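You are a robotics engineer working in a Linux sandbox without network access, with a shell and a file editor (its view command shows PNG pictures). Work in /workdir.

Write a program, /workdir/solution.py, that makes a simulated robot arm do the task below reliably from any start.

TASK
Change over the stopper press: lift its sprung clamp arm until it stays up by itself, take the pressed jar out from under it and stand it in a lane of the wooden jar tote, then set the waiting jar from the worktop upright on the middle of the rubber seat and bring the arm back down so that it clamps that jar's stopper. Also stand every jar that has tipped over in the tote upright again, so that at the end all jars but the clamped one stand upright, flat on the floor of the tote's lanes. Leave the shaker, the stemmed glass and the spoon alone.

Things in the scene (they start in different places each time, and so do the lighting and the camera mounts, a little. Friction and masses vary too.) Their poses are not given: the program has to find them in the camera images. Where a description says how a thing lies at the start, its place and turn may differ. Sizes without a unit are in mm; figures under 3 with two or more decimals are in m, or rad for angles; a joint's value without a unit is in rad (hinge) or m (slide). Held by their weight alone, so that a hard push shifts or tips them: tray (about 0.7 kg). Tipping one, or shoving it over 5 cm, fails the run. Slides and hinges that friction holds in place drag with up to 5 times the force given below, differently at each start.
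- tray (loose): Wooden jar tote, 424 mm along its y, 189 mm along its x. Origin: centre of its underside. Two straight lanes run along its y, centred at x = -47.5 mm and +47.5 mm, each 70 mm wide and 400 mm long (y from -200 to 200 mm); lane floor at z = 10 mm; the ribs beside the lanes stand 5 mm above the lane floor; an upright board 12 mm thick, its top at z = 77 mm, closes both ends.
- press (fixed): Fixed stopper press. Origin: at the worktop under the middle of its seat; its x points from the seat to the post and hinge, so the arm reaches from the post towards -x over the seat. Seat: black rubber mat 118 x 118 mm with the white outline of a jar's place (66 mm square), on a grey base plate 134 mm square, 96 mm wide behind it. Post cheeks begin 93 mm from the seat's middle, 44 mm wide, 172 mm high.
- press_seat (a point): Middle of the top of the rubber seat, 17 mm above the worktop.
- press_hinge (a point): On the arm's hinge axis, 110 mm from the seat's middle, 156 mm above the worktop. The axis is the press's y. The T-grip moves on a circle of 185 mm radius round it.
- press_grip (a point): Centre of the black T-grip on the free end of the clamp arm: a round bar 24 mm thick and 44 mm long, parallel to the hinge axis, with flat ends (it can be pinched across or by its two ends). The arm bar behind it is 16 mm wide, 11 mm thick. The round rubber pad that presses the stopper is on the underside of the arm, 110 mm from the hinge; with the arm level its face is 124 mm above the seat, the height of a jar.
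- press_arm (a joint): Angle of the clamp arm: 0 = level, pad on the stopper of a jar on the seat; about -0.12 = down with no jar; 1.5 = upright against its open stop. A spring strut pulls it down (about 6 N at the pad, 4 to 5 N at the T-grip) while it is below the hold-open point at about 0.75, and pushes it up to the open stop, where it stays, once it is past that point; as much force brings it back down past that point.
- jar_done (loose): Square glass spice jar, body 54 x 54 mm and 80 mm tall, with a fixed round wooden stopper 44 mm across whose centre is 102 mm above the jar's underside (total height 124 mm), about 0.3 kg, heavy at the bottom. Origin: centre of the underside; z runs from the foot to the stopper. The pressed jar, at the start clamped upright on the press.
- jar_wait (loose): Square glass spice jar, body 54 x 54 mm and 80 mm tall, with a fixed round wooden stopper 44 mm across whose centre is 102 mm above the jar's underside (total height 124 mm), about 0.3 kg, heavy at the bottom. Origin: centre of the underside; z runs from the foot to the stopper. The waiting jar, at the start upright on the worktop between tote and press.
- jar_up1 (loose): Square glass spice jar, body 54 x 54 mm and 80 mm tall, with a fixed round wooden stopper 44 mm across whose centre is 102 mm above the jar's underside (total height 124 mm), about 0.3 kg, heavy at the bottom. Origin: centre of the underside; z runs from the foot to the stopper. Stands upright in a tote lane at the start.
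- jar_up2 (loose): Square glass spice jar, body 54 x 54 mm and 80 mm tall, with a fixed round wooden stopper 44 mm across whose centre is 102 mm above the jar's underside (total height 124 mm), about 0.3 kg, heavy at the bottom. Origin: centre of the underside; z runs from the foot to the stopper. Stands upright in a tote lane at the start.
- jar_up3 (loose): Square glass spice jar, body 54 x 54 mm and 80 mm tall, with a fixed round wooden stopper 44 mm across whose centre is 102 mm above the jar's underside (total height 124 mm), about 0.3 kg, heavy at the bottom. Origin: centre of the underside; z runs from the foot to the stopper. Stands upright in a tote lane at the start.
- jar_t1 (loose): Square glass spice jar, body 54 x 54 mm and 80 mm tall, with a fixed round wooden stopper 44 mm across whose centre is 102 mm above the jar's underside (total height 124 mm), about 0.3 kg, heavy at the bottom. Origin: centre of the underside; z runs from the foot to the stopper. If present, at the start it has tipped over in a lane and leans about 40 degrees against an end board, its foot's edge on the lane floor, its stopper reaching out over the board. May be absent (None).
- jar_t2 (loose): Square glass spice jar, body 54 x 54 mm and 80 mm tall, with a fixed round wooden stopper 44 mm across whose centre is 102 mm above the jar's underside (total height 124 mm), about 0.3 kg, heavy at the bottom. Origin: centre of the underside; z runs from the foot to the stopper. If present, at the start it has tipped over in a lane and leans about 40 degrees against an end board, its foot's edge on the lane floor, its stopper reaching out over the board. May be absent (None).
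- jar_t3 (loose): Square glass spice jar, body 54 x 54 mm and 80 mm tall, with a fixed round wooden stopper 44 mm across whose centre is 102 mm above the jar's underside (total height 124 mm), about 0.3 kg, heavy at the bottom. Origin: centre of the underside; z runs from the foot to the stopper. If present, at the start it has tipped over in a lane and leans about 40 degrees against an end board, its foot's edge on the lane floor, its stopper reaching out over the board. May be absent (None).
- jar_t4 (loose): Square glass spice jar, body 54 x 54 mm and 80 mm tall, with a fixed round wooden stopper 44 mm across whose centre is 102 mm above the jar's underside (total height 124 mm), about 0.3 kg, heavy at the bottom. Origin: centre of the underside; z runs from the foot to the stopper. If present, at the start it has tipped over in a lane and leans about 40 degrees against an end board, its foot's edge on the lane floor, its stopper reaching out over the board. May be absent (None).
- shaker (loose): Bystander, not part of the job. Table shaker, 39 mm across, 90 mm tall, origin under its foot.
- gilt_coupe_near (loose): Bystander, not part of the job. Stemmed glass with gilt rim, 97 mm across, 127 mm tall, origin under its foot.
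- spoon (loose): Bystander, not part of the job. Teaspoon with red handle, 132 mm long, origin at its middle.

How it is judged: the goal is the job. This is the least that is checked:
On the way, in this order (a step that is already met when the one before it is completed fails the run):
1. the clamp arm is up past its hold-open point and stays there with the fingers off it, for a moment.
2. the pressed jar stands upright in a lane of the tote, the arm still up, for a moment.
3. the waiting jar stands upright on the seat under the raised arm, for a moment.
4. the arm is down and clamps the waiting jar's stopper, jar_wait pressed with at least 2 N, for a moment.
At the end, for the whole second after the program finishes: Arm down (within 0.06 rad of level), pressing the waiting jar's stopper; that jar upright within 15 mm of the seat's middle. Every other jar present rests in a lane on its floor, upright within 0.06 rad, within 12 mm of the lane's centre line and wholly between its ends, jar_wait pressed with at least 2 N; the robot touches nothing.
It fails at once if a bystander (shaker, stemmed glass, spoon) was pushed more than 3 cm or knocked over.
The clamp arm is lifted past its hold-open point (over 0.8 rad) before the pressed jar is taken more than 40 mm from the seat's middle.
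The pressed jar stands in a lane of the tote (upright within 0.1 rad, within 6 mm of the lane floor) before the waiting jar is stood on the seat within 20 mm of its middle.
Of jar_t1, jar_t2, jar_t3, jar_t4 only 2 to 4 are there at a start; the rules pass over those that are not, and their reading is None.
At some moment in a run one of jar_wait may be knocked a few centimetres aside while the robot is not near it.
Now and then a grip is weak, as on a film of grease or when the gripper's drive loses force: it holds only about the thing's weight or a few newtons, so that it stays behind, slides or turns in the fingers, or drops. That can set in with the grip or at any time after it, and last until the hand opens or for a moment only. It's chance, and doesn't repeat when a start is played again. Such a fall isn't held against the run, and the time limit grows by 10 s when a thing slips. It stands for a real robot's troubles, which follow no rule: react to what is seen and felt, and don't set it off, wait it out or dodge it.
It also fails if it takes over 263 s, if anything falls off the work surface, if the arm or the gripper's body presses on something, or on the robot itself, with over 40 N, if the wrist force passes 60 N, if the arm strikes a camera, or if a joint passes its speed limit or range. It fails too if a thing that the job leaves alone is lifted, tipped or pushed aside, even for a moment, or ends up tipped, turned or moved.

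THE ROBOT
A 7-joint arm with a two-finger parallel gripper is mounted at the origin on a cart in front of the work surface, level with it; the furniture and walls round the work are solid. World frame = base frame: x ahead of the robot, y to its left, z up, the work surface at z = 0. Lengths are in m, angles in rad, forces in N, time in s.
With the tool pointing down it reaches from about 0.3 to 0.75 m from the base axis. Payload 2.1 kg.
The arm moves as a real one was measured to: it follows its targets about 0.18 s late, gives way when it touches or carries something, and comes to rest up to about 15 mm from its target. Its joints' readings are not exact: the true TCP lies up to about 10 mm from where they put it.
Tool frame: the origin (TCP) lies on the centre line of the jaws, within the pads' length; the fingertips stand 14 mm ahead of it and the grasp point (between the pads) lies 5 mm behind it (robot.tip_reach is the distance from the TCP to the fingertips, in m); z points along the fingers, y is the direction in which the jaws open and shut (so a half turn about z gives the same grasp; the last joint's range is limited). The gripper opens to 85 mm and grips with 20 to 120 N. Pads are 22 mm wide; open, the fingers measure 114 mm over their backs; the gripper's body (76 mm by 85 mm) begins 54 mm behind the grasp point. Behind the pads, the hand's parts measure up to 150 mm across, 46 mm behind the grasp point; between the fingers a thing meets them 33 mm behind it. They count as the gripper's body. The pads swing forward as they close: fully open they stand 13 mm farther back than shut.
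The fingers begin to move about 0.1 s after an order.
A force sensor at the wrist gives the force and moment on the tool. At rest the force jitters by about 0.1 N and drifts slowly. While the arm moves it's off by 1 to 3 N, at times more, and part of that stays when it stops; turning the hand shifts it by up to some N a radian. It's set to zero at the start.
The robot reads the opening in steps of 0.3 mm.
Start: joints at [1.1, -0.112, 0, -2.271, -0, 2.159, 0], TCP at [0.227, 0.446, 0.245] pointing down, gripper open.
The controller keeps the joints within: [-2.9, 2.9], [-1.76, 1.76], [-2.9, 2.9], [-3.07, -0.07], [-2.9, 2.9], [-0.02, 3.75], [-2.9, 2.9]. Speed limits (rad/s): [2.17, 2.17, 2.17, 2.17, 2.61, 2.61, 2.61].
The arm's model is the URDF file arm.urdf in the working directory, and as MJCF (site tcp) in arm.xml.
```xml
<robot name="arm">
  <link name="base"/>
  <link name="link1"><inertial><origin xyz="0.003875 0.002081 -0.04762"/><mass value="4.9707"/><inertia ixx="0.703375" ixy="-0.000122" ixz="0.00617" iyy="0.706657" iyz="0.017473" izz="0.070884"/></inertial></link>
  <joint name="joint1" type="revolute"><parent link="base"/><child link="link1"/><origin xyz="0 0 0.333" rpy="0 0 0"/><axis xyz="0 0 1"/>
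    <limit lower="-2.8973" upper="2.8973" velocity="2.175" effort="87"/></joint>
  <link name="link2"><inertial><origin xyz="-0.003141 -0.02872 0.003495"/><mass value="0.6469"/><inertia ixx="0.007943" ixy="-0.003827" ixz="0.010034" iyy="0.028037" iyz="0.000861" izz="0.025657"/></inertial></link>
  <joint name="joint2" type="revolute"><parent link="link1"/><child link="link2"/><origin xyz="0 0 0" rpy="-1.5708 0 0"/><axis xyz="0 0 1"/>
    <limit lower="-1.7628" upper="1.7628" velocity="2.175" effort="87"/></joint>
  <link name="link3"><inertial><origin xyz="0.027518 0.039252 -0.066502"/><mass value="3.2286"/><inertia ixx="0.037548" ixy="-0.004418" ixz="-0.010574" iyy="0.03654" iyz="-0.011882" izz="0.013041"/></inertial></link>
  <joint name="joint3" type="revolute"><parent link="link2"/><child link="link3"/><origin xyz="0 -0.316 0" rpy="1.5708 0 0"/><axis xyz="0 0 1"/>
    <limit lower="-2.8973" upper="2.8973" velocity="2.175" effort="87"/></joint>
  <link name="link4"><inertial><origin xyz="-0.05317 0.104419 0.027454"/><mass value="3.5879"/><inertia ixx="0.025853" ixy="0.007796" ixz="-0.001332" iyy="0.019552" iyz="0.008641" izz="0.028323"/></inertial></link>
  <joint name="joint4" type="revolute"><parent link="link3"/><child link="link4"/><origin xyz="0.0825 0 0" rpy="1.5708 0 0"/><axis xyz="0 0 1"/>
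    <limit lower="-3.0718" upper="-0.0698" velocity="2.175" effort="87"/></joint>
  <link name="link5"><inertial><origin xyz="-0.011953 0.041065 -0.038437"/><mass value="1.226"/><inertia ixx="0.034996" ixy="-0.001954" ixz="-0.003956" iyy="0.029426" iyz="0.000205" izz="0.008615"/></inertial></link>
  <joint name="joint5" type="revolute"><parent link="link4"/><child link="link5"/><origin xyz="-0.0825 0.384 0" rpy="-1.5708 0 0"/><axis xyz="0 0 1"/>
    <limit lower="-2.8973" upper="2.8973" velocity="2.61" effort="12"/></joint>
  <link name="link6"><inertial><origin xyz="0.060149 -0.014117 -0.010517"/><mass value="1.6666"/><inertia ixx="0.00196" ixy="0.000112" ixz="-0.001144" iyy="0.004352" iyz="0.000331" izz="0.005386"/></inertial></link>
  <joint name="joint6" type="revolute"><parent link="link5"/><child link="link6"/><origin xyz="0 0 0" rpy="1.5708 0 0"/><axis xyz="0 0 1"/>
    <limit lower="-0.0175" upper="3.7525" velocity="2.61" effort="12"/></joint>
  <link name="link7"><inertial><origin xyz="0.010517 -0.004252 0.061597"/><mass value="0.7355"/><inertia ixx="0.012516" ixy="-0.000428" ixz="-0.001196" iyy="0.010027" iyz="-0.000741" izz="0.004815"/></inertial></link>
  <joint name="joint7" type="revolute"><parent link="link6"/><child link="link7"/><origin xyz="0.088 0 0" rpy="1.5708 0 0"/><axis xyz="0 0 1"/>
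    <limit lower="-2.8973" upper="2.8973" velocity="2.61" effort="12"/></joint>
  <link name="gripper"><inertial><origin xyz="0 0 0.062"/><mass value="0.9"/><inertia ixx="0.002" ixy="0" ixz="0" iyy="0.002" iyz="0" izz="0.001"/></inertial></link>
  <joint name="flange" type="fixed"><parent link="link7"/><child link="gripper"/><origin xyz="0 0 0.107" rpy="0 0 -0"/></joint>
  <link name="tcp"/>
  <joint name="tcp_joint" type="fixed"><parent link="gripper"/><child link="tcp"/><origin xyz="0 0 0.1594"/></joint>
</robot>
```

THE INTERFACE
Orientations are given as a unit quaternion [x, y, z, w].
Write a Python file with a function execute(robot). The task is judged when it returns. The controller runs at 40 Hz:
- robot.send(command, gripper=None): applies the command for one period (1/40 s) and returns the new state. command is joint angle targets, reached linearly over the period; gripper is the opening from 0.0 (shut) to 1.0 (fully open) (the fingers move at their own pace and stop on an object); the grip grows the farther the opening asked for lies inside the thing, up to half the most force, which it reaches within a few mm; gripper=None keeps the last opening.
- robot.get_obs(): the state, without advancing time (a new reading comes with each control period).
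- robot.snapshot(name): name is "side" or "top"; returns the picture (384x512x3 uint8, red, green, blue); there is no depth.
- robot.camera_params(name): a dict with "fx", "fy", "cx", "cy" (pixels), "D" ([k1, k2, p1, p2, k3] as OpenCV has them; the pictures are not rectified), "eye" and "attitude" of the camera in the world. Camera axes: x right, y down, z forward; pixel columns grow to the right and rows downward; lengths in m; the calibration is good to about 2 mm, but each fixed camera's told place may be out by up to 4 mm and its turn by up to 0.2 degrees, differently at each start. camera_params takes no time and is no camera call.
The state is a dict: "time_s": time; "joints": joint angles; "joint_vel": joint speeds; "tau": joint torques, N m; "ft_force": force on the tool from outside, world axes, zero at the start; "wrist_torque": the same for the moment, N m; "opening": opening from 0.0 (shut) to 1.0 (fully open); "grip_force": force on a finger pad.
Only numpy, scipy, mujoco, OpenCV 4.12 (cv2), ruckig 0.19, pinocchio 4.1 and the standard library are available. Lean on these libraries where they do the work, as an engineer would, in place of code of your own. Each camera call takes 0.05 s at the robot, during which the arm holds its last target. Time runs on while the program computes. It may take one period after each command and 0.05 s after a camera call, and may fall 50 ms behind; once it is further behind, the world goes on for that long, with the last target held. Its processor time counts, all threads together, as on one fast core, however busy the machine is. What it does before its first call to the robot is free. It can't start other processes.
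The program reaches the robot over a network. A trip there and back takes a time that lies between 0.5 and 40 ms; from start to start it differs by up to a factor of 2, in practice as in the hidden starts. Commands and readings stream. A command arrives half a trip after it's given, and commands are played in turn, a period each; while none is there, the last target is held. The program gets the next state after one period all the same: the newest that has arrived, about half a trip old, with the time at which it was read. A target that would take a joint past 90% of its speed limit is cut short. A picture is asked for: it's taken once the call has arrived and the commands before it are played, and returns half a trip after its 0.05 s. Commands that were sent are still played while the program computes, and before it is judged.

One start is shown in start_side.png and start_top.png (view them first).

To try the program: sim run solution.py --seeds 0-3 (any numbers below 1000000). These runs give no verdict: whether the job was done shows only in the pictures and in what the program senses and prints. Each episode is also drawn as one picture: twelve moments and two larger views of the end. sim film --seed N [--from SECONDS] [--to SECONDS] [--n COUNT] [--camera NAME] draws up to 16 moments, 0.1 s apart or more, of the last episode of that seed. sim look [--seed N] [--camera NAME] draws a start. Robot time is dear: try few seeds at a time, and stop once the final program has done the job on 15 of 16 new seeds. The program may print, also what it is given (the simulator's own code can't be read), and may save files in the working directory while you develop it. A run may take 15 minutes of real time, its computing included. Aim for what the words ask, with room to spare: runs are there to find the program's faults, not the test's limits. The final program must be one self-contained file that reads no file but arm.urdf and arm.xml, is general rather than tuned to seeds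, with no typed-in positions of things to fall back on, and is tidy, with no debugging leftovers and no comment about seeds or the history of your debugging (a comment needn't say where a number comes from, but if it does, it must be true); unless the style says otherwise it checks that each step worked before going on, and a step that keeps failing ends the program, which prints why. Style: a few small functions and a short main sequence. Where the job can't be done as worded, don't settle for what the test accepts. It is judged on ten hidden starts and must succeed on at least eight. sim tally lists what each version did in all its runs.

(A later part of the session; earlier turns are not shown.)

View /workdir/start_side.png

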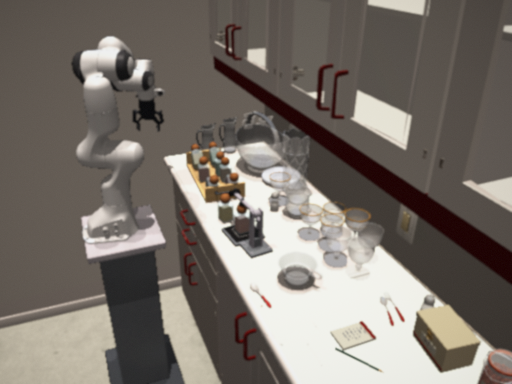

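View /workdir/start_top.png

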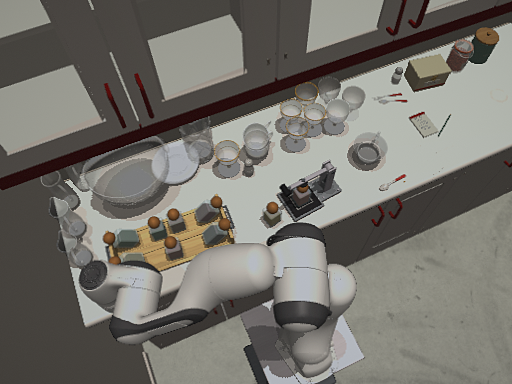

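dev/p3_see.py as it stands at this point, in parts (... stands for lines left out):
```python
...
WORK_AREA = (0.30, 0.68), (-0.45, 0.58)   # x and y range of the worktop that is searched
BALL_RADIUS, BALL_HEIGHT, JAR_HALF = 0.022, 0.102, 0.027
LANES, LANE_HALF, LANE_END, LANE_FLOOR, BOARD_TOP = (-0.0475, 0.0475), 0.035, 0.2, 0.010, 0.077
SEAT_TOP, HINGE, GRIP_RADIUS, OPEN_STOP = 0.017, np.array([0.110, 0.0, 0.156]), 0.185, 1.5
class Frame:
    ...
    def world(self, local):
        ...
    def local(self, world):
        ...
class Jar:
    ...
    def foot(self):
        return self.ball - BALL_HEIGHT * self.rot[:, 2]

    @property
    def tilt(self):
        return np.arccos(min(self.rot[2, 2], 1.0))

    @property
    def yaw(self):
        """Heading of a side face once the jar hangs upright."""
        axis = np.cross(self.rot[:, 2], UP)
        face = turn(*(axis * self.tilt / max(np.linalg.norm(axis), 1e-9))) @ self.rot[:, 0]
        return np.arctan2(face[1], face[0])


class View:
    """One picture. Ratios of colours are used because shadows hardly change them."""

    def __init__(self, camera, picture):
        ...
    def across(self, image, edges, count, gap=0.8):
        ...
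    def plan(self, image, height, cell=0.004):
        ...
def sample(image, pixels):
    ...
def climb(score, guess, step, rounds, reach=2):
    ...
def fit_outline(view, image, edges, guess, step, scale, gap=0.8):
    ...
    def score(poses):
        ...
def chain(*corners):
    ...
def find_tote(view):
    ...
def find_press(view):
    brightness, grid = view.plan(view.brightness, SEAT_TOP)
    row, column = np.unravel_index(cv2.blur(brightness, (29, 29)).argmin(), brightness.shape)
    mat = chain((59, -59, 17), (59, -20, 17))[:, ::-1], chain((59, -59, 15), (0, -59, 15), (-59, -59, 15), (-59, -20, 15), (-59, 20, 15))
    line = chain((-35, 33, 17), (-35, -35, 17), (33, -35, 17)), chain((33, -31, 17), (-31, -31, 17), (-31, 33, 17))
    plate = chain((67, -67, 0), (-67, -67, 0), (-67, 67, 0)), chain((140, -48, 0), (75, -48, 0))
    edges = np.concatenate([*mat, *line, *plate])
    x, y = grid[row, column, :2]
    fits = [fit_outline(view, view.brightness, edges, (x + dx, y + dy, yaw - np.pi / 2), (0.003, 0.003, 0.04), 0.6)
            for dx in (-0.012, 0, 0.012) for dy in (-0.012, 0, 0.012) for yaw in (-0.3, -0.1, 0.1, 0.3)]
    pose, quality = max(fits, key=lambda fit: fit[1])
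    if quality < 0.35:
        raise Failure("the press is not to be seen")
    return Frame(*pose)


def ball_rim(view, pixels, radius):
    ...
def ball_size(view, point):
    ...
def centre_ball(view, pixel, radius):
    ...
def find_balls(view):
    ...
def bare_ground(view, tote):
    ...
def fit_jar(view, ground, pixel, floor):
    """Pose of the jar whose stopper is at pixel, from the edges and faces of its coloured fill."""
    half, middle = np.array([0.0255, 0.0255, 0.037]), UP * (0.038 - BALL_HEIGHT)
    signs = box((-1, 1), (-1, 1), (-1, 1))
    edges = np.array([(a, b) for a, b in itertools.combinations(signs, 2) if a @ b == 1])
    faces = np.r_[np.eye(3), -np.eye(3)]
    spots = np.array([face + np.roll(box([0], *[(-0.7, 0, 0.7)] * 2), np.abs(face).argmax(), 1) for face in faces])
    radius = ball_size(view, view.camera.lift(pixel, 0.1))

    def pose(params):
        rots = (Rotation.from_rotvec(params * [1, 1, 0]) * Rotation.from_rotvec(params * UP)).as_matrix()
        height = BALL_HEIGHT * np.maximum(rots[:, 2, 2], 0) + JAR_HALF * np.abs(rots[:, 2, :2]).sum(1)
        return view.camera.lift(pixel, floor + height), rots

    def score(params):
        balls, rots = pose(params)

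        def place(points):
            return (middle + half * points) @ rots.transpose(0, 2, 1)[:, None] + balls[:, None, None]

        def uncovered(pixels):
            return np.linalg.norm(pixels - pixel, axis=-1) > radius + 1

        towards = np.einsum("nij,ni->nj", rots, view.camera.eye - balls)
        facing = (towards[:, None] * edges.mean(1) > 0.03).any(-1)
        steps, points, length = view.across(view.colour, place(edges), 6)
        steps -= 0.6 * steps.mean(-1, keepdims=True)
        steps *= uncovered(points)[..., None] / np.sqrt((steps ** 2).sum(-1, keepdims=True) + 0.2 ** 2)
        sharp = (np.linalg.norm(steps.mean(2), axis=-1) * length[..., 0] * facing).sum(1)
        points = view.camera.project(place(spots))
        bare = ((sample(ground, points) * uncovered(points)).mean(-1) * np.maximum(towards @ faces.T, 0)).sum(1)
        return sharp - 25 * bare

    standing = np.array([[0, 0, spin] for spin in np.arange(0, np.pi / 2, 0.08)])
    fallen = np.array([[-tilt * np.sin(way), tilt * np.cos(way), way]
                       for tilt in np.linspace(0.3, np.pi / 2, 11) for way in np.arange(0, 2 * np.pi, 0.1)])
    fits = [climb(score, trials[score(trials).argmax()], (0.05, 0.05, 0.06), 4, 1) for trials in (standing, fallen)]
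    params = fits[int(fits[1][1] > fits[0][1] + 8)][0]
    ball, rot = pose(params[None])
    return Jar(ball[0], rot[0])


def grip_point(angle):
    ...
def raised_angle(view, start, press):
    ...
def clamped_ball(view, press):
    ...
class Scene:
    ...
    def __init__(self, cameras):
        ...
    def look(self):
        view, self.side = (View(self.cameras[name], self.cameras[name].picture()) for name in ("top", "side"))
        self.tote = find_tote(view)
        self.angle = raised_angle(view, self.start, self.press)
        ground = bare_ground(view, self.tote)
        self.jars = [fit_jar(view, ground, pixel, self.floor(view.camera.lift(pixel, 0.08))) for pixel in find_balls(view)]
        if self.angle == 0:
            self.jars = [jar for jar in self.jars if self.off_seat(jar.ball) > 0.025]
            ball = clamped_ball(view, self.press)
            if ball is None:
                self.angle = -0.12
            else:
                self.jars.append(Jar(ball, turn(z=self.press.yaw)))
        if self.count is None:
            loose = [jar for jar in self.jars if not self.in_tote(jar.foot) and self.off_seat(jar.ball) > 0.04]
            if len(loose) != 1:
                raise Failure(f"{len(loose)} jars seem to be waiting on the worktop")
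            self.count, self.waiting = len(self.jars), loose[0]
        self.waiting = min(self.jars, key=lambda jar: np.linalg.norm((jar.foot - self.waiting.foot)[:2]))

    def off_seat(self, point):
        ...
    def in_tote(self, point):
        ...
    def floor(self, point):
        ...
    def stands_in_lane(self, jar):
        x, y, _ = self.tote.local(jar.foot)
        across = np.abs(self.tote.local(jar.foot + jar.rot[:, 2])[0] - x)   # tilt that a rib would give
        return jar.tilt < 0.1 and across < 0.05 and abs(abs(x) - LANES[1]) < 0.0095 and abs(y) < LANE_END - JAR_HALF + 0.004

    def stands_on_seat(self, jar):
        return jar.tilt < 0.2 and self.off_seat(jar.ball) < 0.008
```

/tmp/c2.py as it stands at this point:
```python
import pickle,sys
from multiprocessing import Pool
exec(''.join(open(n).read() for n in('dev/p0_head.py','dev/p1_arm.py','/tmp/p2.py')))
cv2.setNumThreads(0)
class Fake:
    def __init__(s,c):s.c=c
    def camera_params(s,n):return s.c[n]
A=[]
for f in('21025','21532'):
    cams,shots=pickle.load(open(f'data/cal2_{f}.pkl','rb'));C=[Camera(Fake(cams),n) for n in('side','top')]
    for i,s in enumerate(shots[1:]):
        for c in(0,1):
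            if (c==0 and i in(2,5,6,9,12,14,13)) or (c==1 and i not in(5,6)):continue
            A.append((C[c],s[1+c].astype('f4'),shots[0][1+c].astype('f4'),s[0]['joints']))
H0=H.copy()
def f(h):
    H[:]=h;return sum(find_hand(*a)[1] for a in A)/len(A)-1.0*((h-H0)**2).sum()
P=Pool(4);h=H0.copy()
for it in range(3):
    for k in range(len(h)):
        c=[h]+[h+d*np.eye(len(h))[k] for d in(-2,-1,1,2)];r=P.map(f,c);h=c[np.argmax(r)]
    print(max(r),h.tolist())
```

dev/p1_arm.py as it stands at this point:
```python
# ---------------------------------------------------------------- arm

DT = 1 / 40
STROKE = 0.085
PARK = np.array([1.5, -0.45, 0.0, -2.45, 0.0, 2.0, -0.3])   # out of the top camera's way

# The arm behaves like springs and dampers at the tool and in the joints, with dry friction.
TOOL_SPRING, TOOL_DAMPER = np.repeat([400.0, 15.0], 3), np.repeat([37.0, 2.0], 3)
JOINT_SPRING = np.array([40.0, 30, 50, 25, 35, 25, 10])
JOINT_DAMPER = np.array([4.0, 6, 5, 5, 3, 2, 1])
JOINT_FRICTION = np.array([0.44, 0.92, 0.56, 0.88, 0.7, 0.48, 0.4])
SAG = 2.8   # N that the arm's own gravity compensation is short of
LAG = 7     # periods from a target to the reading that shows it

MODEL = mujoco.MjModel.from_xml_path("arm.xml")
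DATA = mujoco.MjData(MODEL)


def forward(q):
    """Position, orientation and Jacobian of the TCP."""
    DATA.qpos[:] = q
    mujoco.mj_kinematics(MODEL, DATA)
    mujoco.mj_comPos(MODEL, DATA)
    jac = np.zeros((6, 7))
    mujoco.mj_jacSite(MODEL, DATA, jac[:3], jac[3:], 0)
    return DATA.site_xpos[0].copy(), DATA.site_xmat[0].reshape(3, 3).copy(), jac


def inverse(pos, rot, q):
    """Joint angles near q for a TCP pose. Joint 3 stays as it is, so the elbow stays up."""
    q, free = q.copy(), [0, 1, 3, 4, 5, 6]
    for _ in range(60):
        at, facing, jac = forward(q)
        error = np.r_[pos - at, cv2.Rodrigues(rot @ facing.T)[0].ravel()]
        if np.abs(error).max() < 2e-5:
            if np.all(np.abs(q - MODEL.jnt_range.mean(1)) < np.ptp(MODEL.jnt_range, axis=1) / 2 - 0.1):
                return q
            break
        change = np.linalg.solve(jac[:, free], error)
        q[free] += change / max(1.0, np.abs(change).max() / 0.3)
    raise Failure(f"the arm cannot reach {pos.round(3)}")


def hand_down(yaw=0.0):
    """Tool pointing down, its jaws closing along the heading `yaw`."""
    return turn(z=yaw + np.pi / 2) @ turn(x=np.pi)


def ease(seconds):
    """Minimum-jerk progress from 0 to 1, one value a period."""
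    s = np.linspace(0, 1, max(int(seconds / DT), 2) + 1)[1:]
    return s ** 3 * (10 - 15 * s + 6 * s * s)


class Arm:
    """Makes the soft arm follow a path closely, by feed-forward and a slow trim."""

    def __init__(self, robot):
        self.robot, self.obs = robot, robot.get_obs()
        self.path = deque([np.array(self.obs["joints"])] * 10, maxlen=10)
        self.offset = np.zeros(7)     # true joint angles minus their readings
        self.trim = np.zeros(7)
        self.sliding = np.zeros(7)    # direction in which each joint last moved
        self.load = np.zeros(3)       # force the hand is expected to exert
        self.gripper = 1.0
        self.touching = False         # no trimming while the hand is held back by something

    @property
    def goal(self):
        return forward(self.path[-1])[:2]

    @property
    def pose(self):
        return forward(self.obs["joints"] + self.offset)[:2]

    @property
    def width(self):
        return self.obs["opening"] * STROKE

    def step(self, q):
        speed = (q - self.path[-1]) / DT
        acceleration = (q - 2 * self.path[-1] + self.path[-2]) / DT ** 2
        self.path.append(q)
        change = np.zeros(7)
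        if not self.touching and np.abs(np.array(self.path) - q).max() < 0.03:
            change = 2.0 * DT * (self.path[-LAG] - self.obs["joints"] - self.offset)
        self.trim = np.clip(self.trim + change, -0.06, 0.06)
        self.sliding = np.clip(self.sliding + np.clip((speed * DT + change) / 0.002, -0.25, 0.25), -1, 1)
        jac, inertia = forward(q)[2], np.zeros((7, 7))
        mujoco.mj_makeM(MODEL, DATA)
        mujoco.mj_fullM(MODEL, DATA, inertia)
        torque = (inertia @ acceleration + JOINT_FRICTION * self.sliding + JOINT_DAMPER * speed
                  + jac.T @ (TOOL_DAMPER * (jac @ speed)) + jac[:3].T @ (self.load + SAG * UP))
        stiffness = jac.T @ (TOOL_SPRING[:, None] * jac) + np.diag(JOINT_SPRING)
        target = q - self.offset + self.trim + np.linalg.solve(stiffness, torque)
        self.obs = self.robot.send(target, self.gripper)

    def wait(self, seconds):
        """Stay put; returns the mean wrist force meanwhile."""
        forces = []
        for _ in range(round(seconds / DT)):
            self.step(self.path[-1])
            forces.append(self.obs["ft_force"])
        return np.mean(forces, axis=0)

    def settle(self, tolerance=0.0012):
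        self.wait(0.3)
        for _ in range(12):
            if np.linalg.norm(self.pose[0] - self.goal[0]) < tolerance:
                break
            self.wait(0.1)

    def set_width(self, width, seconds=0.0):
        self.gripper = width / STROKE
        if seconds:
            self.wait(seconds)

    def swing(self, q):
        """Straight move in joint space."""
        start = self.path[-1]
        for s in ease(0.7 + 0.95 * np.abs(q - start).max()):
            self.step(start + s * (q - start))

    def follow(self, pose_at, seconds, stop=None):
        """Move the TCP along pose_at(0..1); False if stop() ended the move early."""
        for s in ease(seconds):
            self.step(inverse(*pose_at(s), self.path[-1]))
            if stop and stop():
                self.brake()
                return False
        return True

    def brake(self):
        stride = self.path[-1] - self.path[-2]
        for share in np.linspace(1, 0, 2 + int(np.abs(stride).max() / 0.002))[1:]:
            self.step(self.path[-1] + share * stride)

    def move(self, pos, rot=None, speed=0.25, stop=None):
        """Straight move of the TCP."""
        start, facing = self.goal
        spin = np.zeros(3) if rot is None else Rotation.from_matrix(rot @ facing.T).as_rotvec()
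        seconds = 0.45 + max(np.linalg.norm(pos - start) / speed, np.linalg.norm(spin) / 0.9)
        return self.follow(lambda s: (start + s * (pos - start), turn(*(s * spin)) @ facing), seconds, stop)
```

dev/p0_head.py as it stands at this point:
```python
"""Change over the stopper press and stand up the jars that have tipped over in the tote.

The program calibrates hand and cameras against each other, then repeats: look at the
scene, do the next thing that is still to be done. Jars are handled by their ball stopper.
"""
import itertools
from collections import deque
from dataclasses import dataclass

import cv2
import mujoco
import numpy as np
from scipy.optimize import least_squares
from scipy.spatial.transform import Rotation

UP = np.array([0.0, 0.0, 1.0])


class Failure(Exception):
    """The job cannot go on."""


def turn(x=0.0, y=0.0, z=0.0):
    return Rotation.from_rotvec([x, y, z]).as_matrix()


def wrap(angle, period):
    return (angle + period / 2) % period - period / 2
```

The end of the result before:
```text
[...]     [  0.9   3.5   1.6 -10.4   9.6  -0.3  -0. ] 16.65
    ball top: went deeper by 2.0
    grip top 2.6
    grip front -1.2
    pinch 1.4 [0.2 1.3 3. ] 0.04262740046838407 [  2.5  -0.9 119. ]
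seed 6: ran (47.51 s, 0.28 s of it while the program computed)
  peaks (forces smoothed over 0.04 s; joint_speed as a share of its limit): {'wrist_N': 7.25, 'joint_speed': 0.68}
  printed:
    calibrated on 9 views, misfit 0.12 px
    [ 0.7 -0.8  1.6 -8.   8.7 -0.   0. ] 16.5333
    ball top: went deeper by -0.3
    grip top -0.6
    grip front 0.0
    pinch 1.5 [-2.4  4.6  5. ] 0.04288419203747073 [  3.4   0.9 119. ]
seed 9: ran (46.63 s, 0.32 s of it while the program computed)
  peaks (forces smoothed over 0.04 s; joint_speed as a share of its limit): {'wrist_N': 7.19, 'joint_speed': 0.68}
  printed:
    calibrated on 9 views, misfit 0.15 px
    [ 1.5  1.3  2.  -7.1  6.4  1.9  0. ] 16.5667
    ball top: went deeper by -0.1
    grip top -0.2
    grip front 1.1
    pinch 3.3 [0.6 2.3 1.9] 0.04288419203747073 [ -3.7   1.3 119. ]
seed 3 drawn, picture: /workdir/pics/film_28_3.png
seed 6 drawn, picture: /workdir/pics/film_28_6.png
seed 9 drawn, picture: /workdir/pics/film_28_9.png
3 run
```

```bash
cd /workdir; python - <<'E'
s=open('dev/p3_see.py').read()
s=s.replace("chain((59, -59, 15), (0, -59, 15), (-59, -59, 15), (-59, -20, 15), (-59, 20, 15))","chain((59, -59, 12), (0, -59, 12), (-59, -59, 12), (-59, -20, 12), (-59, 20, 12))")
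s=s.replace("chain((59, -59, 17), (59, -20, 17))[:, ::-1]","chain((59, -20, 17), (59, -59, 17))")
s=s.replace('''    fits = [climb(score, trials[score(trials).argmax()], (0.05, 0.05, 0.06), 4, 1) for trials in (standing, fallen)]
    params = fits[int(fits[1][1] > fits[0][1] + 8)][0]
    ball, rot = pose(params[None])
''','''    wobble = 0.05 if floor == LANE_FLOOR else 0.0   # only a rib can hold a jar at a slight tilt
    stands, stands_score = climb(score, standing[score(standing).argmax()], (wobble, wobble, 0.06), 4, 1)
    lies, lies_score = climb(score, fallen[score(fallen).argmax()], (0.05, 0.05, 0.06), 4, 1)
    ball, rot = pose((lies if lies_score > stands_score + 9 else stands)[None])
''')
s=s.replace('''    @property
    def yaw(self):
        """Heading of a side face once the jar hangs upright."""
        axis = np.cross(self.rot[:, 2], UP)
        face = turn(*(axis * self.tilt / max(np.linalg.norm(axis), 1e-9))) @ self.rot[:, 0]
        return np.arctan2(face[1], face[0])
''','''    @property
    def yaw(self):
        """Heading of a side face once the jar hangs upright."""
        face = turn(*swivel(self.rot[:, 2], UP)) @ self.rot[:, 0]
        return np.arctan2(face[1], face[0])
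''')
s=s.replace("across < 0.05 ","across < 0.045 ")
s=s.replace("jar.tilt < 0.2 and self.off_seat(jar.ball) < 0.008","jar.tilt < 0.1 and self.off_seat(jar.ball) < (0.007 if self.angle > 0 else 0.012)")
s=s.replace("for pixel in find_balls(view)]\n","for pixel in find_balls(view)[:self.count]]\n")
open('dev/p3_see.py','w').write(s)
s=open('dev/p0_head.py').read()
s+='''def swivel(a, b):
    """Shortest rotation vector that takes the unit vector a to b."""
    axis = np.cross(a, b)
    return axis * np.arctan2(np.linalg.norm(axis), a @ b) / max(np.linalg.norm(axis), 1e-12)


'''
open('dev/p0_head.py','w').write(s)
s=open('dev/p1_arm.py').read()
s=s.replace('''    def swing(self, q):
        """Straight move in joint space."""
        start = self.path[-1]
        for s in ease(0.7 + 0.95 * np.abs(q - start).max()):
            self.step(start + s * (q - start))
''','''    def swing(self, q, via=None):
        """Move in joint space: straight, or on a curve that leans towards via."""
        start = self.path[-1]
        via = (start + q) / 2 if via is None else via
        for s in ease(0.7 + 0.95 * np.abs(q - start).max()):
            self.step((1 - s) ** 2 * start + 2 * s * (1 - s) * via + s * s * q)

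    def park(self):
        """Draw in first, then turn away, to stay clear of the wall cupboards."""
        self.swing(PARK, np.r_[self.path[-1][0], PARK[1:6], self.path[-1][6]])
        self.wait(0.1)

    def unpark(self, pos, rot):
        q = reach(pos, rot)
        self.swing(q, np.r_[q[0], PARK[1:6], q[6]])
''')
s=s.replace('''def hand_down(''','''def reach(pos, rot):
    """Joint angles for a TCP pose with the tool roughly down, wherever the arm is now."""
    base = np.arctan2(pos[1], pos[0])
    last = wrap(base - np.arctan2(rot[1, 0], rot[0, 0]), 2 * np.pi)
    return inverse(pos, rot, np.array([base, 0.1, 0, -2.2, 0, 2.3, last]))


def hand_down(''')
s=s.replace('''    def follow(self''','''    def guard(self, limit):
        """A stop test: has the wrist force changed by more than limit from now on?"""
        before = self.wait(0.1)
        return lambda: np.linalg.norm(self.obs["ft_force"] - before) > limit

    def follow(self''')
open('dev/p1_arm.py','w').write(s)
E
cat > dev/p4_act.py <<'E'
# ---------------------------------------------------------------- planning

CORRIDOR = 0.37, 0.50   # x range for carrying: off the worktop's edge and short of the glassware
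HOVER = 0.18            # TCP height at which the empty hand clears every jar
# Hand and wrist as balls in the tool frame: x, y, z, radius.
HAND = np.array([(x * a, y * b, z, r) for a in (1, -1) for b in (1, -1) for x, y, z, r in
                 [(5, 38, 2, 6), (0, 39, -15, 11), (0, 50, -36, 13), (10, 25, -55, 10), (0, 54, -65, 11), (0, 55, -90, 10)]]
                + [(0, 0, -112, 40), (0, 0, -145, 40), (0, 0, -190, 46), (45, 45, -185, 28), (0, 0, -250, 48), (0, 0, -310, 48)]) / 1000


class Boxes:
    """Obstacles, each given as centre, orientation and half sizes."""

    def __init__(self, boxes):
        self.centre, self.rot, self.half = (np.array(column, float) for column in zip(*boxes))
        self.top = self.centre[:, 2] + (np.abs(self.rot[:, 2]) * self.half).sum(1)

    def distance(self, points):
        """Signed distance from points (..., 1 or one per box, 3) to each box."""
        beyond = np.abs(np.einsum("...bi,bij->...bj", points - self.centre, self.rot)) - self.half
        return np.linalg.norm(np.maximum(beyond, 0), axis=-1) + np.minimum(beyond.max(-1), 0)


def things(scene, but):
    """Boxes for the tote, the press and all jars but one."""
    def part(frame, centre, half):
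        return frame.world(np.array(centre) / 1000), turn(z=frame.yaw), np.array(half) / 1000

    boxes = [part(scene.tote, (0, 0, 7.5), (94.5, 212, 7.5)), part(scene.press, (0, 0, 8.5), (67, 67, 8.5)),
             part(scene.press, (118, 0, 86), (25, 22, 86)),
             (scene.press.world((HINGE + grip_point(scene.angle)) / 2), turn(z=scene.press.yaw) @ turn(y=scene.angle), (0.105, 0.022, 0.016))]
    for end in (-1, 1):
        boxes += [part(scene.tote, (0, 206 * end, 38.5), (94.5, 6, 38.5)), part(scene.tote, (0, 222 * end, 55), (50, 10, 6))]
    for jar in scene.jars:
        if jar is not but:
            boxes += [(jar.foot + 0.04 * jar.rot[:, 2], jar.rot, (JAR_HALF, JAR_HALF, 0.04)), (jar.ball, jar.rot, (0.02, 0.02, BALL_RADIUS))]
    return boxes


def surroundings():
    """Boxes that bound the hand's working space."""
    spans = [((0.3, 1.0), (-1, 0.7), (-0.1, 0.0)),      # worktop
             ((0.59, 1.0), (-1, 1), (0.47, 1.2)),       # wall cupboards
             ((0.555, 1.0), (-1, 1), (0.58, 1.2)),      # their handles
             ((0.59, 1.0), (-1, 0.02), (0.0, 0.135)),   # glassware along the back
             ((0.5, 1.0), (0.555, 0.7), (0.0, 0.2))]    # and along the left end
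    return [(np.mean(span, axis=1), np.eye(3), np.ptp(span, axis=1) / 2) for span in spans]


def free_place(scene, jar):
    """Where in the tote to stand a jar: clear of the others, near it, and leaving room at the press's end."""
    boxes = Boxes(things(scene, jar)[4:])
    places = box(LANES, np.arange(-0.16, 0.161, 0.002), [LANE_FLOOR])
    gap = boxes.distance(scene.tote.world(places + 0.04 * UP)[:, None]).min(1) - JAR_HALF
    wish = scene.tote.local(jar.foot)
    if jar.tilt > 0.3 and scene.in_tote(jar.foot) and wish[1] < 0:
        wish[1] = -0.06
    cost = np.linalg.norm((places - wish) * [3 if scene.in_tote(jar.foot) else 0.5, 1, 0], axis=1) + 25 * np.maximum(0.018 - gap, 0)
    if gap[cost.argmin()] < 0.004:
        raise Failure("there is no room left in the tote")
    return scene.tote.world(places[cost.argmin()])


def lowest_route(scene, jar, start, end):
    """Waypoints for the foot of a hanging jar, as low as what it passes allows, so that a drop does little harm."""
    boxes = Boxes(things(scene, jar))
    routes = [[start, end]] + [[start, np.array([x, y, 0]), end]
                               for x in np.linspace(*CORRIDOR, 6) for y in np.linspace(start[1], end[1], 5)]

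    def rate(route):
        points = np.concatenate([np.linspace(a, b, 25) for a, b in zip(route, route[1:])]) * [1, 1, 0]
        from_ends = np.minimum(*(np.linalg.norm((points - p)[:, :2], axis=1) for p in (start, end)))
        near = boxes.distance(points[:, None] + boxes.centre * UP) < 0.03 + np.minimum(0.4 * from_ends, 0.024)[:, None]
        height = max(start[2], end[2], *boxes.top[near.any(0)]) + 0.017
        steps = np.linalg.norm(np.diff(points, axis=0), axis=1)
        astray = (points[1:, 0] > CORRIDOR[1] + 0.01) & ~np.array([scene.in_tote(p) for p in points[1:]])
        return 6 * height + steps.sum() + 5 * steps[astray].sum() + 0.03 * len(route), height

    (_, height), route = min(((rate(route), route) for route in routes), key=lambda rated: rated[0])
    return [np.array([*point[:2], height]) for point in route]


def choose_grasp(scene, jar, route, end, yaw):
    """Hand orientations for gripping the stopper, for when the jar hangs upright, and for setting it down at yaw."""
    boxes = Boxes(things(scene, jar) + surroundings())
    righting = turn(*swivel(jar.rot[:, 2], UP))
    squaring = turn(z=wrap(yaw - jar.yaw, np.pi / 2))
    headings, rolls = np.arange(-np.pi, np.pi, np.pi / 12), [0.0]
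    if jar.tilt > 0.15:   # it can only swing upright about the line between the pads
        across = np.arctan2(jar.rot[1, 2], jar.rot[0, 2]) + np.pi / 2
        headings, rolls = [across + flip + skew for flip in (0, np.pi) for skew in (0, -0.15, 0.15)], [0.0, -0.2, 0.2, -0.4, 0.4]
    hang = BALL_HEIGHT * UP
    options = []
    for heading, roll, lean in itertools.product(headings, rolls, (0.0, 0.1, 0.2, 0.3)):
        grip = turn(y=-lean) @ hand_down(heading) @ turn(y=roll)
        hanging = turn(*swivel(grip[:, 1], righting @ grip[:, 1])) @ grip
        placed = squaring @ hanging
        poses = [(jar.ball, grip), (jar.ball - 0.04 * grip[:, 2], grip), (above(jar.ball, grip), grip),
                 (route[0] + hang, hanging), (route[-1] + hang, placed), (end + hang, placed)]
        points = np.concatenate([pos + HAND[:, :3] @ rot.T for pos, rot in poses])
        gaps = (boxes.distance(points[:, None]) - np.tile(HAND[:, 3], len(poses))[:, None]).min(0)
        cost = ((np.maximum(0.012 - gaps, 0) / 0.01) ** 2).sum() + lean + abs(roll) + 0.04 * abs(wrap(heading, 2 * np.pi))
        if jar.tilt > 0.15:
            cost += 3 * abs(wrap(heading - across, np.pi))
        options.append((cost, poses))
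    for _, poses in sorted(options, key=lambda option: option[0]):
        try:
            q = reach(*poses[0])
            for pos, rot in poses[1:]:
                q = inverse(pos, rot, q)
        except Failure:
            continue
        return poses[0][1], poses[3][1], poses[5][1]
    raise Failure("a jar lies out of reach")


def above(pos, rot):
    """Where the approach to pos along the fingers begins."""
    return pos - rot[:, 2] * max(0.055, (HOVER - pos[2]) / -rot[2, 2])


# ---------------------------------------------------------------- doing

OPEN, FIRM, LIGHT = 0.066, 0.030, 0.0429   # openings asked for; stopper and T-grip are both 44 mm
JAR_WEIGHT = 3.4


class Mishap(Exception):
    """This try went wrong; look again and retry."""


def pinch(arm, pos):
    """Go down onto pos and close the fingers."""
    if not arm.move(pos, speed=0.09, stop=arm.guard(5.0)):
        raise Mishap("the fingers met something on the way down")
    arm.settle()
    arm.touching = True
    arm.set_width(FIRM, 0.6)
    if not 0.037 < arm.width < 0.047:
        raise Mishap(f"the fingers closed to {arm.width * 1000:.0f} mm")


def emptied(arm):
    return arm.width < 0.036


def let_go(arm):
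    """Open the fingers and draw them back."""
    arm.touching = True
    arm.load = np.zeros(3)
    arm.set_width(OPEN, 0.5)
    arm.touching = False
    arm.move(above(*arm.goal), speed=0.15)


def swing_clamp(arm, scene, angle):
    """Take the T-grip by its ends and lead the clamp arm round to angle."""
    press, start = scene.press, scene.angle
    rot = hand_down(press.yaw + np.pi / 2)

    def hold(at):
        return press.world(grip_point(at)) - 0.003 * UP

    def aside(at):
        return above(hold(at), rot) - turn(z=press.yaw)[:, 0] * 0.08 * np.sin(at)

    arm.unpark(aside(start), rot)
    if start > 0:
        arm.move(above(hold(start), rot))
    try:
        pinch(arm, hold(start))
        jammed = arm.guard(25.0)
        if not arm.follow(lambda s: (hold(start + s * (angle - start)), rot), 1.0 + 1.8 * abs(angle - start),
                          stop=lambda: emptied(arm) or jammed()):
            raise Mishap("the T-grip slipped out" if emptied(arm) else "the clamp arm jams")
        arm.wait(0.3)
    finally:
        let_go(arm)
        if arm.goal[0][2] > HOVER + 0.06:
            arm.move(arm.goal[0] - turn(z=press.yaw)[:, 0] * 0.08)


def has_moved(scene, jar):
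    """Does the side camera show the stopper elsewhere than at the last look?"""
    before = scene.side
    now = View(before.camera, before.camera.picture())
    radius = ball_size(before, jar.ball)
    pixels = before.camera.project(jar.ball) + np.concatenate([disc(radius * share) for share in (0.5, 0.8, 1.1)])
    changed = np.abs(sample(now.redness, pixels) - sample(before.redness, pixels))
    print("   changed", np.sort(changed)[[24, 38, 43, 47]].round(2))
    return (changed > 0.14).mean() > 0.15


def swing_upright(arm, jar, foot, rot):
    """Hold the stopper lightly and lead it over the jar's foot, so that the jar swings upright below it."""
    facing = arm.goal[1]
    spin = Rotation.from_matrix(rot @ facing.T).as_rotvec()
    way = jar.rot[:, 2] * [1, 1, 0] / np.sin(jar.tilt)
    start = jar.foot - JAR_HALF * np.sin(jar.tilt) * UP

    def pose_at(s):
        tilt = jar.tilt * (1 - s)
        ball = start + s * (foot - start) + BALL_HEIGHT * (np.sin(tilt) * way + np.cos(tilt) * UP) + JAR_HALF * np.sin(tilt) * UP
        return ball, turn(*(s * spin)) @ facing

    arm.set_width(LIGHT, 0.2)
    arm.follow(pose_at, 0.8 + 1.3 * jar.tilt)
    arm.wait(0.5)
    arm.set_width(FIRM, 0.4)


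def carry(arm, pos, rot, speed):
    bumped = arm.guard(9.0)
    if not arm.move(pos, rot, speed, stop=lambda: emptied(arm) or bumped()):
        raise Mishap("the jar slipped out" if emptied(arm) else "the jar bumped into something")


def set_down(arm, pos):
    """Lower the jar to pos until the ground takes its weight."""
    hanging = arm.wait(0.35)[2]

    def landed():
        return arm.obs["ft_force"][2] - hanging > 2.6 or emptied(arm)

    if arm.move(pos + 0.009 * UP, speed=0.09, stop=landed):
        arm.settle()
        if arm.move(pos - 0.02 * UP, speed=0.016, stop=landed):
            raise Mishap("the jar did not touch down")
    print("   landed", ((arm.pose[0] - pos) * 1000).round(1), arm.width, arm.obs["ft_force"][2] - hanging)


def move_jar(arm, scene, jar, end, yaw, recheck=False):
    """Stand a jar, whichever way it lies now, with its foot at end and its sides square to yaw."""
    start = jar.foot + 0.04 * (1 - np.cos(jar.tilt)) * jar.rot[:, 2]
    start[2] = scene.floor(start)
    route = lowest_route(scene, jar, start, end)
    grip, hanging, placed = choose_grasp(scene, jar, route, end, yaw)
    print("   plan", np.round(route, 3).tolist(), grip[:, 1].round(2), grip[:, 2].round(2), placed[:, 1].round(2))
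    hang = BALL_HEIGHT * UP
    arm.unpark(above(jar.ball, grip), grip)
    if recheck and has_moved(scene, jar):
        raise Mishap("the jar has moved")
    try:
        pinch(arm, jar.ball)
        arm.touching, arm.load = False, JAR_WEIGHT * UP
        if jar.tilt > 0.04:
            swing_upright(arm, jar, start + 0.016 * UP, hanging)
        for point in route:
            if np.linalg.norm(point + hang - arm.goal[0]) > 0.008 or point is route[-1]:
                carry(arm, point + hang, placed if point is route[-1] else None, 0.15)
        set_down(arm, end + hang)
    finally:
        if jar is scene.waiting:
            scene.waiting = Jar(arm.pose[0], np.eye(3))
        let_go(arm)


# ---------------------------------------------------------------- the job

TRIES = 5
LAST_START = 245.0   # s; a step begun later would not end in time


def next_step(arm, scene, tries):
    """Name and action of the next thing to do; None once everything is as it should be."""
    down, up = scene.angle <= 0, scene.angle > 1.3
    stray = [jar for jar in scene.jars if jar is not scene.waiting and not scene.stands_in_lane(jar)]
    in_tote = sorted((jar for jar in stray if scene.in_tote(jar.foot)), key=lambda jar: (-jar.tilt // 0.5, jar.foot[1]))
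    seated = scene.stands_on_seat(scene.waiting)

    def to_tote(jar):
        return lambda: move_jar(arm, scene, jar, free_place(scene, jar), scene.tote.yaw)

    if in_tote:
        x, y, _ = scene.tote.local(in_tote[0].foot)
        return f"stand up the {'far' if x > 0 else 'near'} {'left' if y > 0 else 'right'} jar in the tote", to_tote(in_tote[0])
    if not up and (stray or not seated):
        return "lift the clamp arm", lambda: swing_clamp(arm, scene, OPEN_STOP - 0.03)
    if len(scene.jars) < scene.count:
        raise Failure("a jar is no longer to be seen")
    if stray:
        return "take the pressed jar to the tote", to_tote(stray[0])
    if not seated:
        name = "set the waiting jar on the seat"
        return name, lambda: move_jar(arm, scene, scene.waiting, scene.press.world(SEAT_TOP * UP), scene.press.yaw, tries[name] == 1)
    if not down:
        return "bring the clamp arm down", lambda: swing_clamp(arm, scene, 0.0)
    return None


def execute(robot):
    arm, tries = Arm(robot), Counter()
    cameras = {name: Camera(robot, name) for name in ("side", "top")}
    try:
        arm.swing(PARK)
        arm.wait(0.1)
        calibrate(arm, cameras)
        arm.set_width(OPEN)
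        arm.park()
        scene = Scene(cameras)
        scene.look()
        while step := next_step(arm, scene, tries):
            name, action = step
            tries[name] += 1
            if tries[name] > TRIES or arm.obs["time_s"] > LAST_START:
                raise Failure(f"could not {name}: " + ("it keeps failing" if tries[name] > TRIES else "out of time"))
            print(f"{arm.obs['time_s']:5.1f} s: {name}")
            try:
                action()
            except Mishap as mishap:
                print(f"         {mishap}")
            arm.park()
            scene.look()
        print(f"{arm.obs['time_s']:5.1f} s: done, {scene.count - 1} jars stand in the tote and the waiting jar is clamped")
    except Failure as failure:
        print(f"stopped: {failure}")
E
sed -i 's/from collections import deque/from collections import Counter, deque/' dev/p0_head.py
cat > dev/dbg.py <<'E'


import pickle
np.set_printoptions(suppress=True,linewidth=200,precision=1)
_LOG={'pics':[],'steps':[],'looks':[]}
_pic=Camera.picture
def _p(self):
    im=_pic(self);_LOG['pics'].append((self.name,self.robot.get_obs()['time_s'],im.astype('u1'),self.eye,self.rot));return im
Camera.picture=_p
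_look=Scene.look
def _l(self):
    _look(self);out=[]
    for j in sorted(self.jars,key=lambda j:(not self.in_tote(j.foot),self.tote.local(j.foot)[0]>0,-j.foot[1])):
        if self.in_tote(j.foot):
            x,y,_=self.tote.local(j.foot)*1000;out.append(f"{'F' if x>0 else 'N'}({x-47.5*np.sign(x):.0f},{y:.0f},t{j.tilt:.2f},y{wrap(j.yaw-self.tote.yaw,np.pi/2):.2f})")
        else:
            x,y,_=self.press.local(j.ball)*1000;out.append(f"{'W' if j is self.waiting else 'D'}({x:.0f},{y:.0f},t{j.tilt:.2f},y{wrap(j.yaw-self.press.yaw,np.pi/2):.2f})")
    print(f"   a={self.angle:.2f} T({self.tote.x*1000:.0f},{self.tote.y*1000:.0f},{self.tote.yaw:.3f})",' '.join(out))
Scene.look=_l
_ex=execute
class _R:
    def __init__(s,r):s.r=r
    def __getattr__(s,n):return getattr(s.r,n)
    def send(s,c,g=None):
        o=s.r.send(c,g);_LOG['steps'].append((c,g,o));return o
def execute(robot):
    _LOG['cams']={c:robot.camera_params(c) for c in('side','top')};k=int(_LOG['cams']['top']['eye'][1]*1e5);print('id',k)
    try:_ex(_R(robot))
    finally:pickle.dump(_LOG,open(f'data/run_{k}.pkl','wb'))
E
cat > dev/go.sh <<'E'
cd /workdir; cat dev/p[0-4]_*.py dev/dbg.py > dev/run.py; sim run dev/run.py --seeds $1
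E
sh dev/go.sh 3,6
```

```text
seed 3: ran (120.67 s, 2.24 s of it while the program computed)
  peaks (forces smoothed over 0.04 s; joint_speed as a share of its limit): {'wrist_N': 11.1, 'joint_speed': 0.86}
  printed:
    id 20970
    calibrated on 9 views, misfit 0.15 px
       a=0.00 T(479,175,0.013) N(-3,127,t0.74,y-0.02) N(-1,2,t0.00,y0.00) F(-1,129,t0.71,y-0.03) F(2,42,t0.00,y0.04) F(-3,-34,t0.01,y-0.06) F(3,-127,t0.74,y0.03) W(-136,4,t0.00,y0.57) D(3,-1,t0.00,y-0.00)
     19.5 s: stand up the far right jar in the tote
       plan [[0.532, 0.042, 0.032], [0.528, 0.068, 0.032]] [1.  0.  0.2] [ 0.2  0.  -1. ] [1.  0.1 0.1]
       landed [ 1.7 -0.1  6.6] 0.04082985948477751 2.451492508352026
       a=0.00 T(479,176,0.014) N(-3,127,t0.74,y-0.02) N(-2,2,t0.00,y-0.01) F(-1,128,t0.71,y-0.03) F(1,41,t0.01,y0.04) F(-3,-35,t0.01,y-0.06) F(0,-103,t0.01,y-0.03) W(-136,4,t0.00,y0.57) D(3,-1,t0.00,y-0.00)
     34.1 s: stand up the near left jar in the tote
       plan [[0.426, 0.309, 0.032], [0.43, 0.301, 0.032]] [1. 0. 0.] [ 0.  0. -1.] [1. 0. 0.]
       landed [1.9 1.  5.8] 0.04082985948477751 3.0901788964282098
       a=0.00 T(479,176,0.014) N(-0,113,t0.01,y0.07) N(-2,2,t0.00,y-0.01) F(-1,128,t0.71,y-0.03) F(1,42,t0.01,y0.04) F(-3,-35,t0.01,y-0.06) F(-0,-103,t0.01,y-0.04) W(-128,-45,t0.00,y0.75) D(3,-1,t0.00,y-0.00)
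     47.2 s: stand up the far left jar in the tote
       plan [[0.524, 0.311, 0.032], [0.525, 0.304, 0.032]] [1. 0. 0.] [ 0.  0. -1.] [1.  0.1 0. ]
       landed [1.6 0.5 6.7] 0.04082985948477751 1.4620763250026165
       a=0.00 T(479,176,0.014) N(-0,114,t0.01,y0.07) N(-2,2,t0.00,y0.00) F(-0,122,t0.03,y0.09) F(2,41,t0.00,y0.04) F(-3,-35,t0.01,y-0.06) F(0,-103,t0.01,y-0.03) W(-128,-45,t0.00,y0.75) D(3,-1,t0.00,y-0.00)
     60.4 s: lift the clamp arm
       a=1.50 T(479,176,0.014) N(-0,114,t0.01,y0.07) N(-2,2,t0.00,y0.00) F(2,125,t0.03,y0.19) F(1,41,t0.01,y0.06) F(-3,-35,t0.01,y-0.06) F(-0,-104,t0.01,y-0.03) W(-128,-45,t0.00,y0.75) D(2,-3,t0.00,y-0.01)
     74.0 s: take the pressed jar to the tote
       plan [[0.417, -0.245, 0.097], [0.474, -0.112, 0.097], [0.434, 0.021, 0.097]] [1. 0. 0.] [ 0.  0. -1.] [1.  0.1 0. ]
       landed [ 0.3 -0.3  0.6] 0.041086651053864165 5.996946001676324
       a=1.50 T(479,176,0.014) N(-0,114,t0.01,y0.07) N(-2,2,t0.00,y0.00) N(0,-153,t0.01,y-0.07) F(2,125,t0.03,y0.19) F(2,41,t0.00,y0.04) F(-3,-35,t0.01,y-0.06) F(0,-103,t0.01,y-0.04) W(-128,-45,t0.00,y0.75)
     90.9 s: set the waiting jar on the seat
       plan [[0.384, -0.112, 0.034], [0.42, -0.243, 0.034]] [1. 0. 0.] [ 0.  0. -1.] [ 0.7 -0.7  0. ]
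       changed [0.  0.1 0.1 0.1]
       landed [ 0.4 -0.6  0.4] 0.041086651053864165 6.225972411500267
       a=1.50 T(479,176,0.014) N(-0,114,t0.01,y0.07) N(-2,2,t0.00,y-0.01) N(-1,-152,t0.00,y-0.05) F(2,125,t0.03,y0.19) F(1,41,t0.01,y0.05) F(-3,-35,t0.01,y-0.06) F(0,-103,t0.01,y-0.03) W(1,1,t0.00,y-0.13)
    104.6 s: bring the clamp arm down
       a=0.00 T(479,176,0.014) N(-0,114,t0.01,y0.07) N(-2,2,t0.00,y0.00) N(-1,-152,t0.01,y-0.04) F(2,125,t0.03,y0.19) F(1,41,t0.01,y0.06) F(-3,-35,t0.01,y-0.06) F(0,-103,t0.01,y-0.03) W(2,2,t0.00,y-0.00)
    118.9 s: done, 7 jars stand in the tote and the waiting jar is clamped
seed 6: ran (139.37 s, 2.23 s of it while the program computed)
  peaks (forces smoothed over 0.04 s; joint_speed as a share of its limit): {'wrist_N': 11.07, 'joint_speed': 0.86}
  printed:
    id 19664
    calibrated on 9 views, misfit 0.14 px
       a=0.00 T(473,193,-0.027) N(-1,-2,t0.02,y0.05) F(4,126,t0.79,y-0.07) F(2,40,t0.01,y0.00) F(1,-44,t0.01,y0.00) F(3,-126,t0.78,y0.04) W(-195,-15,t0.00,y0.54) D(3,1,t0.00,y0.00)
     19.4 s: stand up the far right jar in the tote
       plan [[0.52, 0.057, 0.032], [0.518, 0.075, 0.032]] [ 1.  -0.1  0. ] [ 0. -0. -1.] [ 1.  -0.1  0. ]
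       landed [1.  0.2 8.5] 0.04082985948477751 2.730413009946158
       a=0.00 T(473,193,-0.028) N(-1,-3,t0.02,y0.06) F(3,125,t0.80,y-0.07) F(3,40,t0.01,y0.01) F(1,-44,t0.01,y0.01) F(1,-114,t0.01,y-0.17) W(-195,-15,t0.00,y0.53) D(3,1,t0.00,y0.00)
     33.7 s: stand up the far left jar in the tote
       plan [[0.527, 0.325, 0.032], [0.524, 0.317, 0.032]] [ 1. -0.  0.] [ 0. -0. -1.] [1. 0. 0.]
       landed [0.7 0.8 6.4] 0.041086651053864165 2.751601340345879
       a=0.00 T(473,193,-0.026) N(-1,-3,t0.02,y0.05) F(1,121,t0.01,y0.08) F(3,40,t0.01,y0.00) F(2,-44,t0.01,y0.01) F(1,-114,t0.01,y-0.16) W(-195,-15,t0.00,y0.54) D(3,1,t0.00,y0.00)
     47.2 s: lift the clamp arm
       a=1.50 T(473,193,-0.026) N(-1,-3,t0.02,y0.05) F(1,121,t0.01,y0.08) F(3,40,t0.01,y0.00) F(1,-44,t0.01,y0.01) F(1,-115,t0.01,y-0.17) W(-195,-15,t0.00,y0.53) D(3,-1,t0.00,y0.04)
     61.8 s: take the pressed jar to the tote
       plan [[0.441, -0.276, 0.141], [0.422, 0.04, 0.141]] [1. 0. 0.] [ 0.  0. -1.] [ 1.  -0.1  0. ]
       landed [-2.5  1.2 12. ] 0.04082985948477751 4.154144191458856
       a=1.50 T(473,193,-0.026) N(-1,-3,t0.02,y0.05) N(-5,-155,t0.01,y-0.01) F(0,121,t0.00,y0.11) F(2,40,t0.01,y0.00) F(2,-44,t0.01,y0.01) F(1,-115,t0.01,y-0.17) W(-195,-15,t0.00,y0.54)
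     77.6 s: set the waiting jar on the seat
       plan [[0.426, -0.078, 0.034], [0.443, -0.273, 0.034]] [1. 0. 0.] [ 0.  0. -1.] [ 0.9 -0.5  0. ]
       changed [0.  0.  0.  0.1]
       landed [-0.5 -0.   1.1] 0.041086651053864165 7.0661592079161775
       a=1.50 T(473,193,-0.026) N(-1,-3,t0.02,y0.05) N(-6,-155,t0.01,y-0.01) F(1,121,t0.01,y0.08) F(3,40,t0.01,y0.00) F(1,-44,t0.01,y0.01) F(1,-114,t0.01,y-0.16) W(-1,-2,t0.30,y-0.11)
     91.6 s: set the waiting jar on the seat
       plan [[0.435, -0.301, 0.034], [0.443, -0.273, 0.034]] [ 1.  -0.2  0. ] [ 0. -0. -1.] [ 1.  -0.1  0. ]
       landed [-1.3  0.6  9.7] 0.04082985948477751 3.4357528937772157
       a=1.50 T(473,193,-0.026) N(-1,-3,t0.02,y0.05) N(-5,-155,t0.01,y-0.00) F(1,121,t0.01,y0.08) F(3,41,t0.00,y0.00) F(1,-44,t0.01,y0.02) F(1,-115,t0.01,y-0.17) W(-2,-2,t0.30,y-0.11)
    107.3 s: set the waiting jar on the seat
       plan [[0.435, -0.3, 0.034], [0.443, -0.273, 0.034]] [ 1.  -0.2  0. ] [ 0. -0. -1.] [ 1.  -0.1  0. ]
       landed [ 1.9 -1.   5.1] 0.041086651053864165 4.329980259167975
       a=1.50 T(473,193,-0.026) N(-1,-3,t0.02,y0.05) N(-6,-155,t0.01,y-0.01) F(0,121,t0.00,y0.11) F(3,40,t0.01,y0.00) F(2,-44,t0.01,y0.01) F(0,-114,t0.01,y-0.05) W(3,3,t0.00,y0.01)
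    123.1 s: bring the clamp arm down
       a=0.00 T(473,193,-0.026) N(-1,-3,t0.02,y0.05) N(-5,-154,t0.01,y-0.00) F(1,121,t0.01,y0.08) F(3,40,t0.01,y0.00) F(2,-44,t0.01,y0.01) F(1,-114,t0.01,y-0.16) W(2,5,t0.00,y0.00)
    137.6 s: done, 6 jars stand in the tote and the waiting jar is clamped
seed 3 drawn, picture: /workdir/pics/film_30_3.png
seed 6 drawn, picture: /workdir/pics/film_30_6.png
2 run
```

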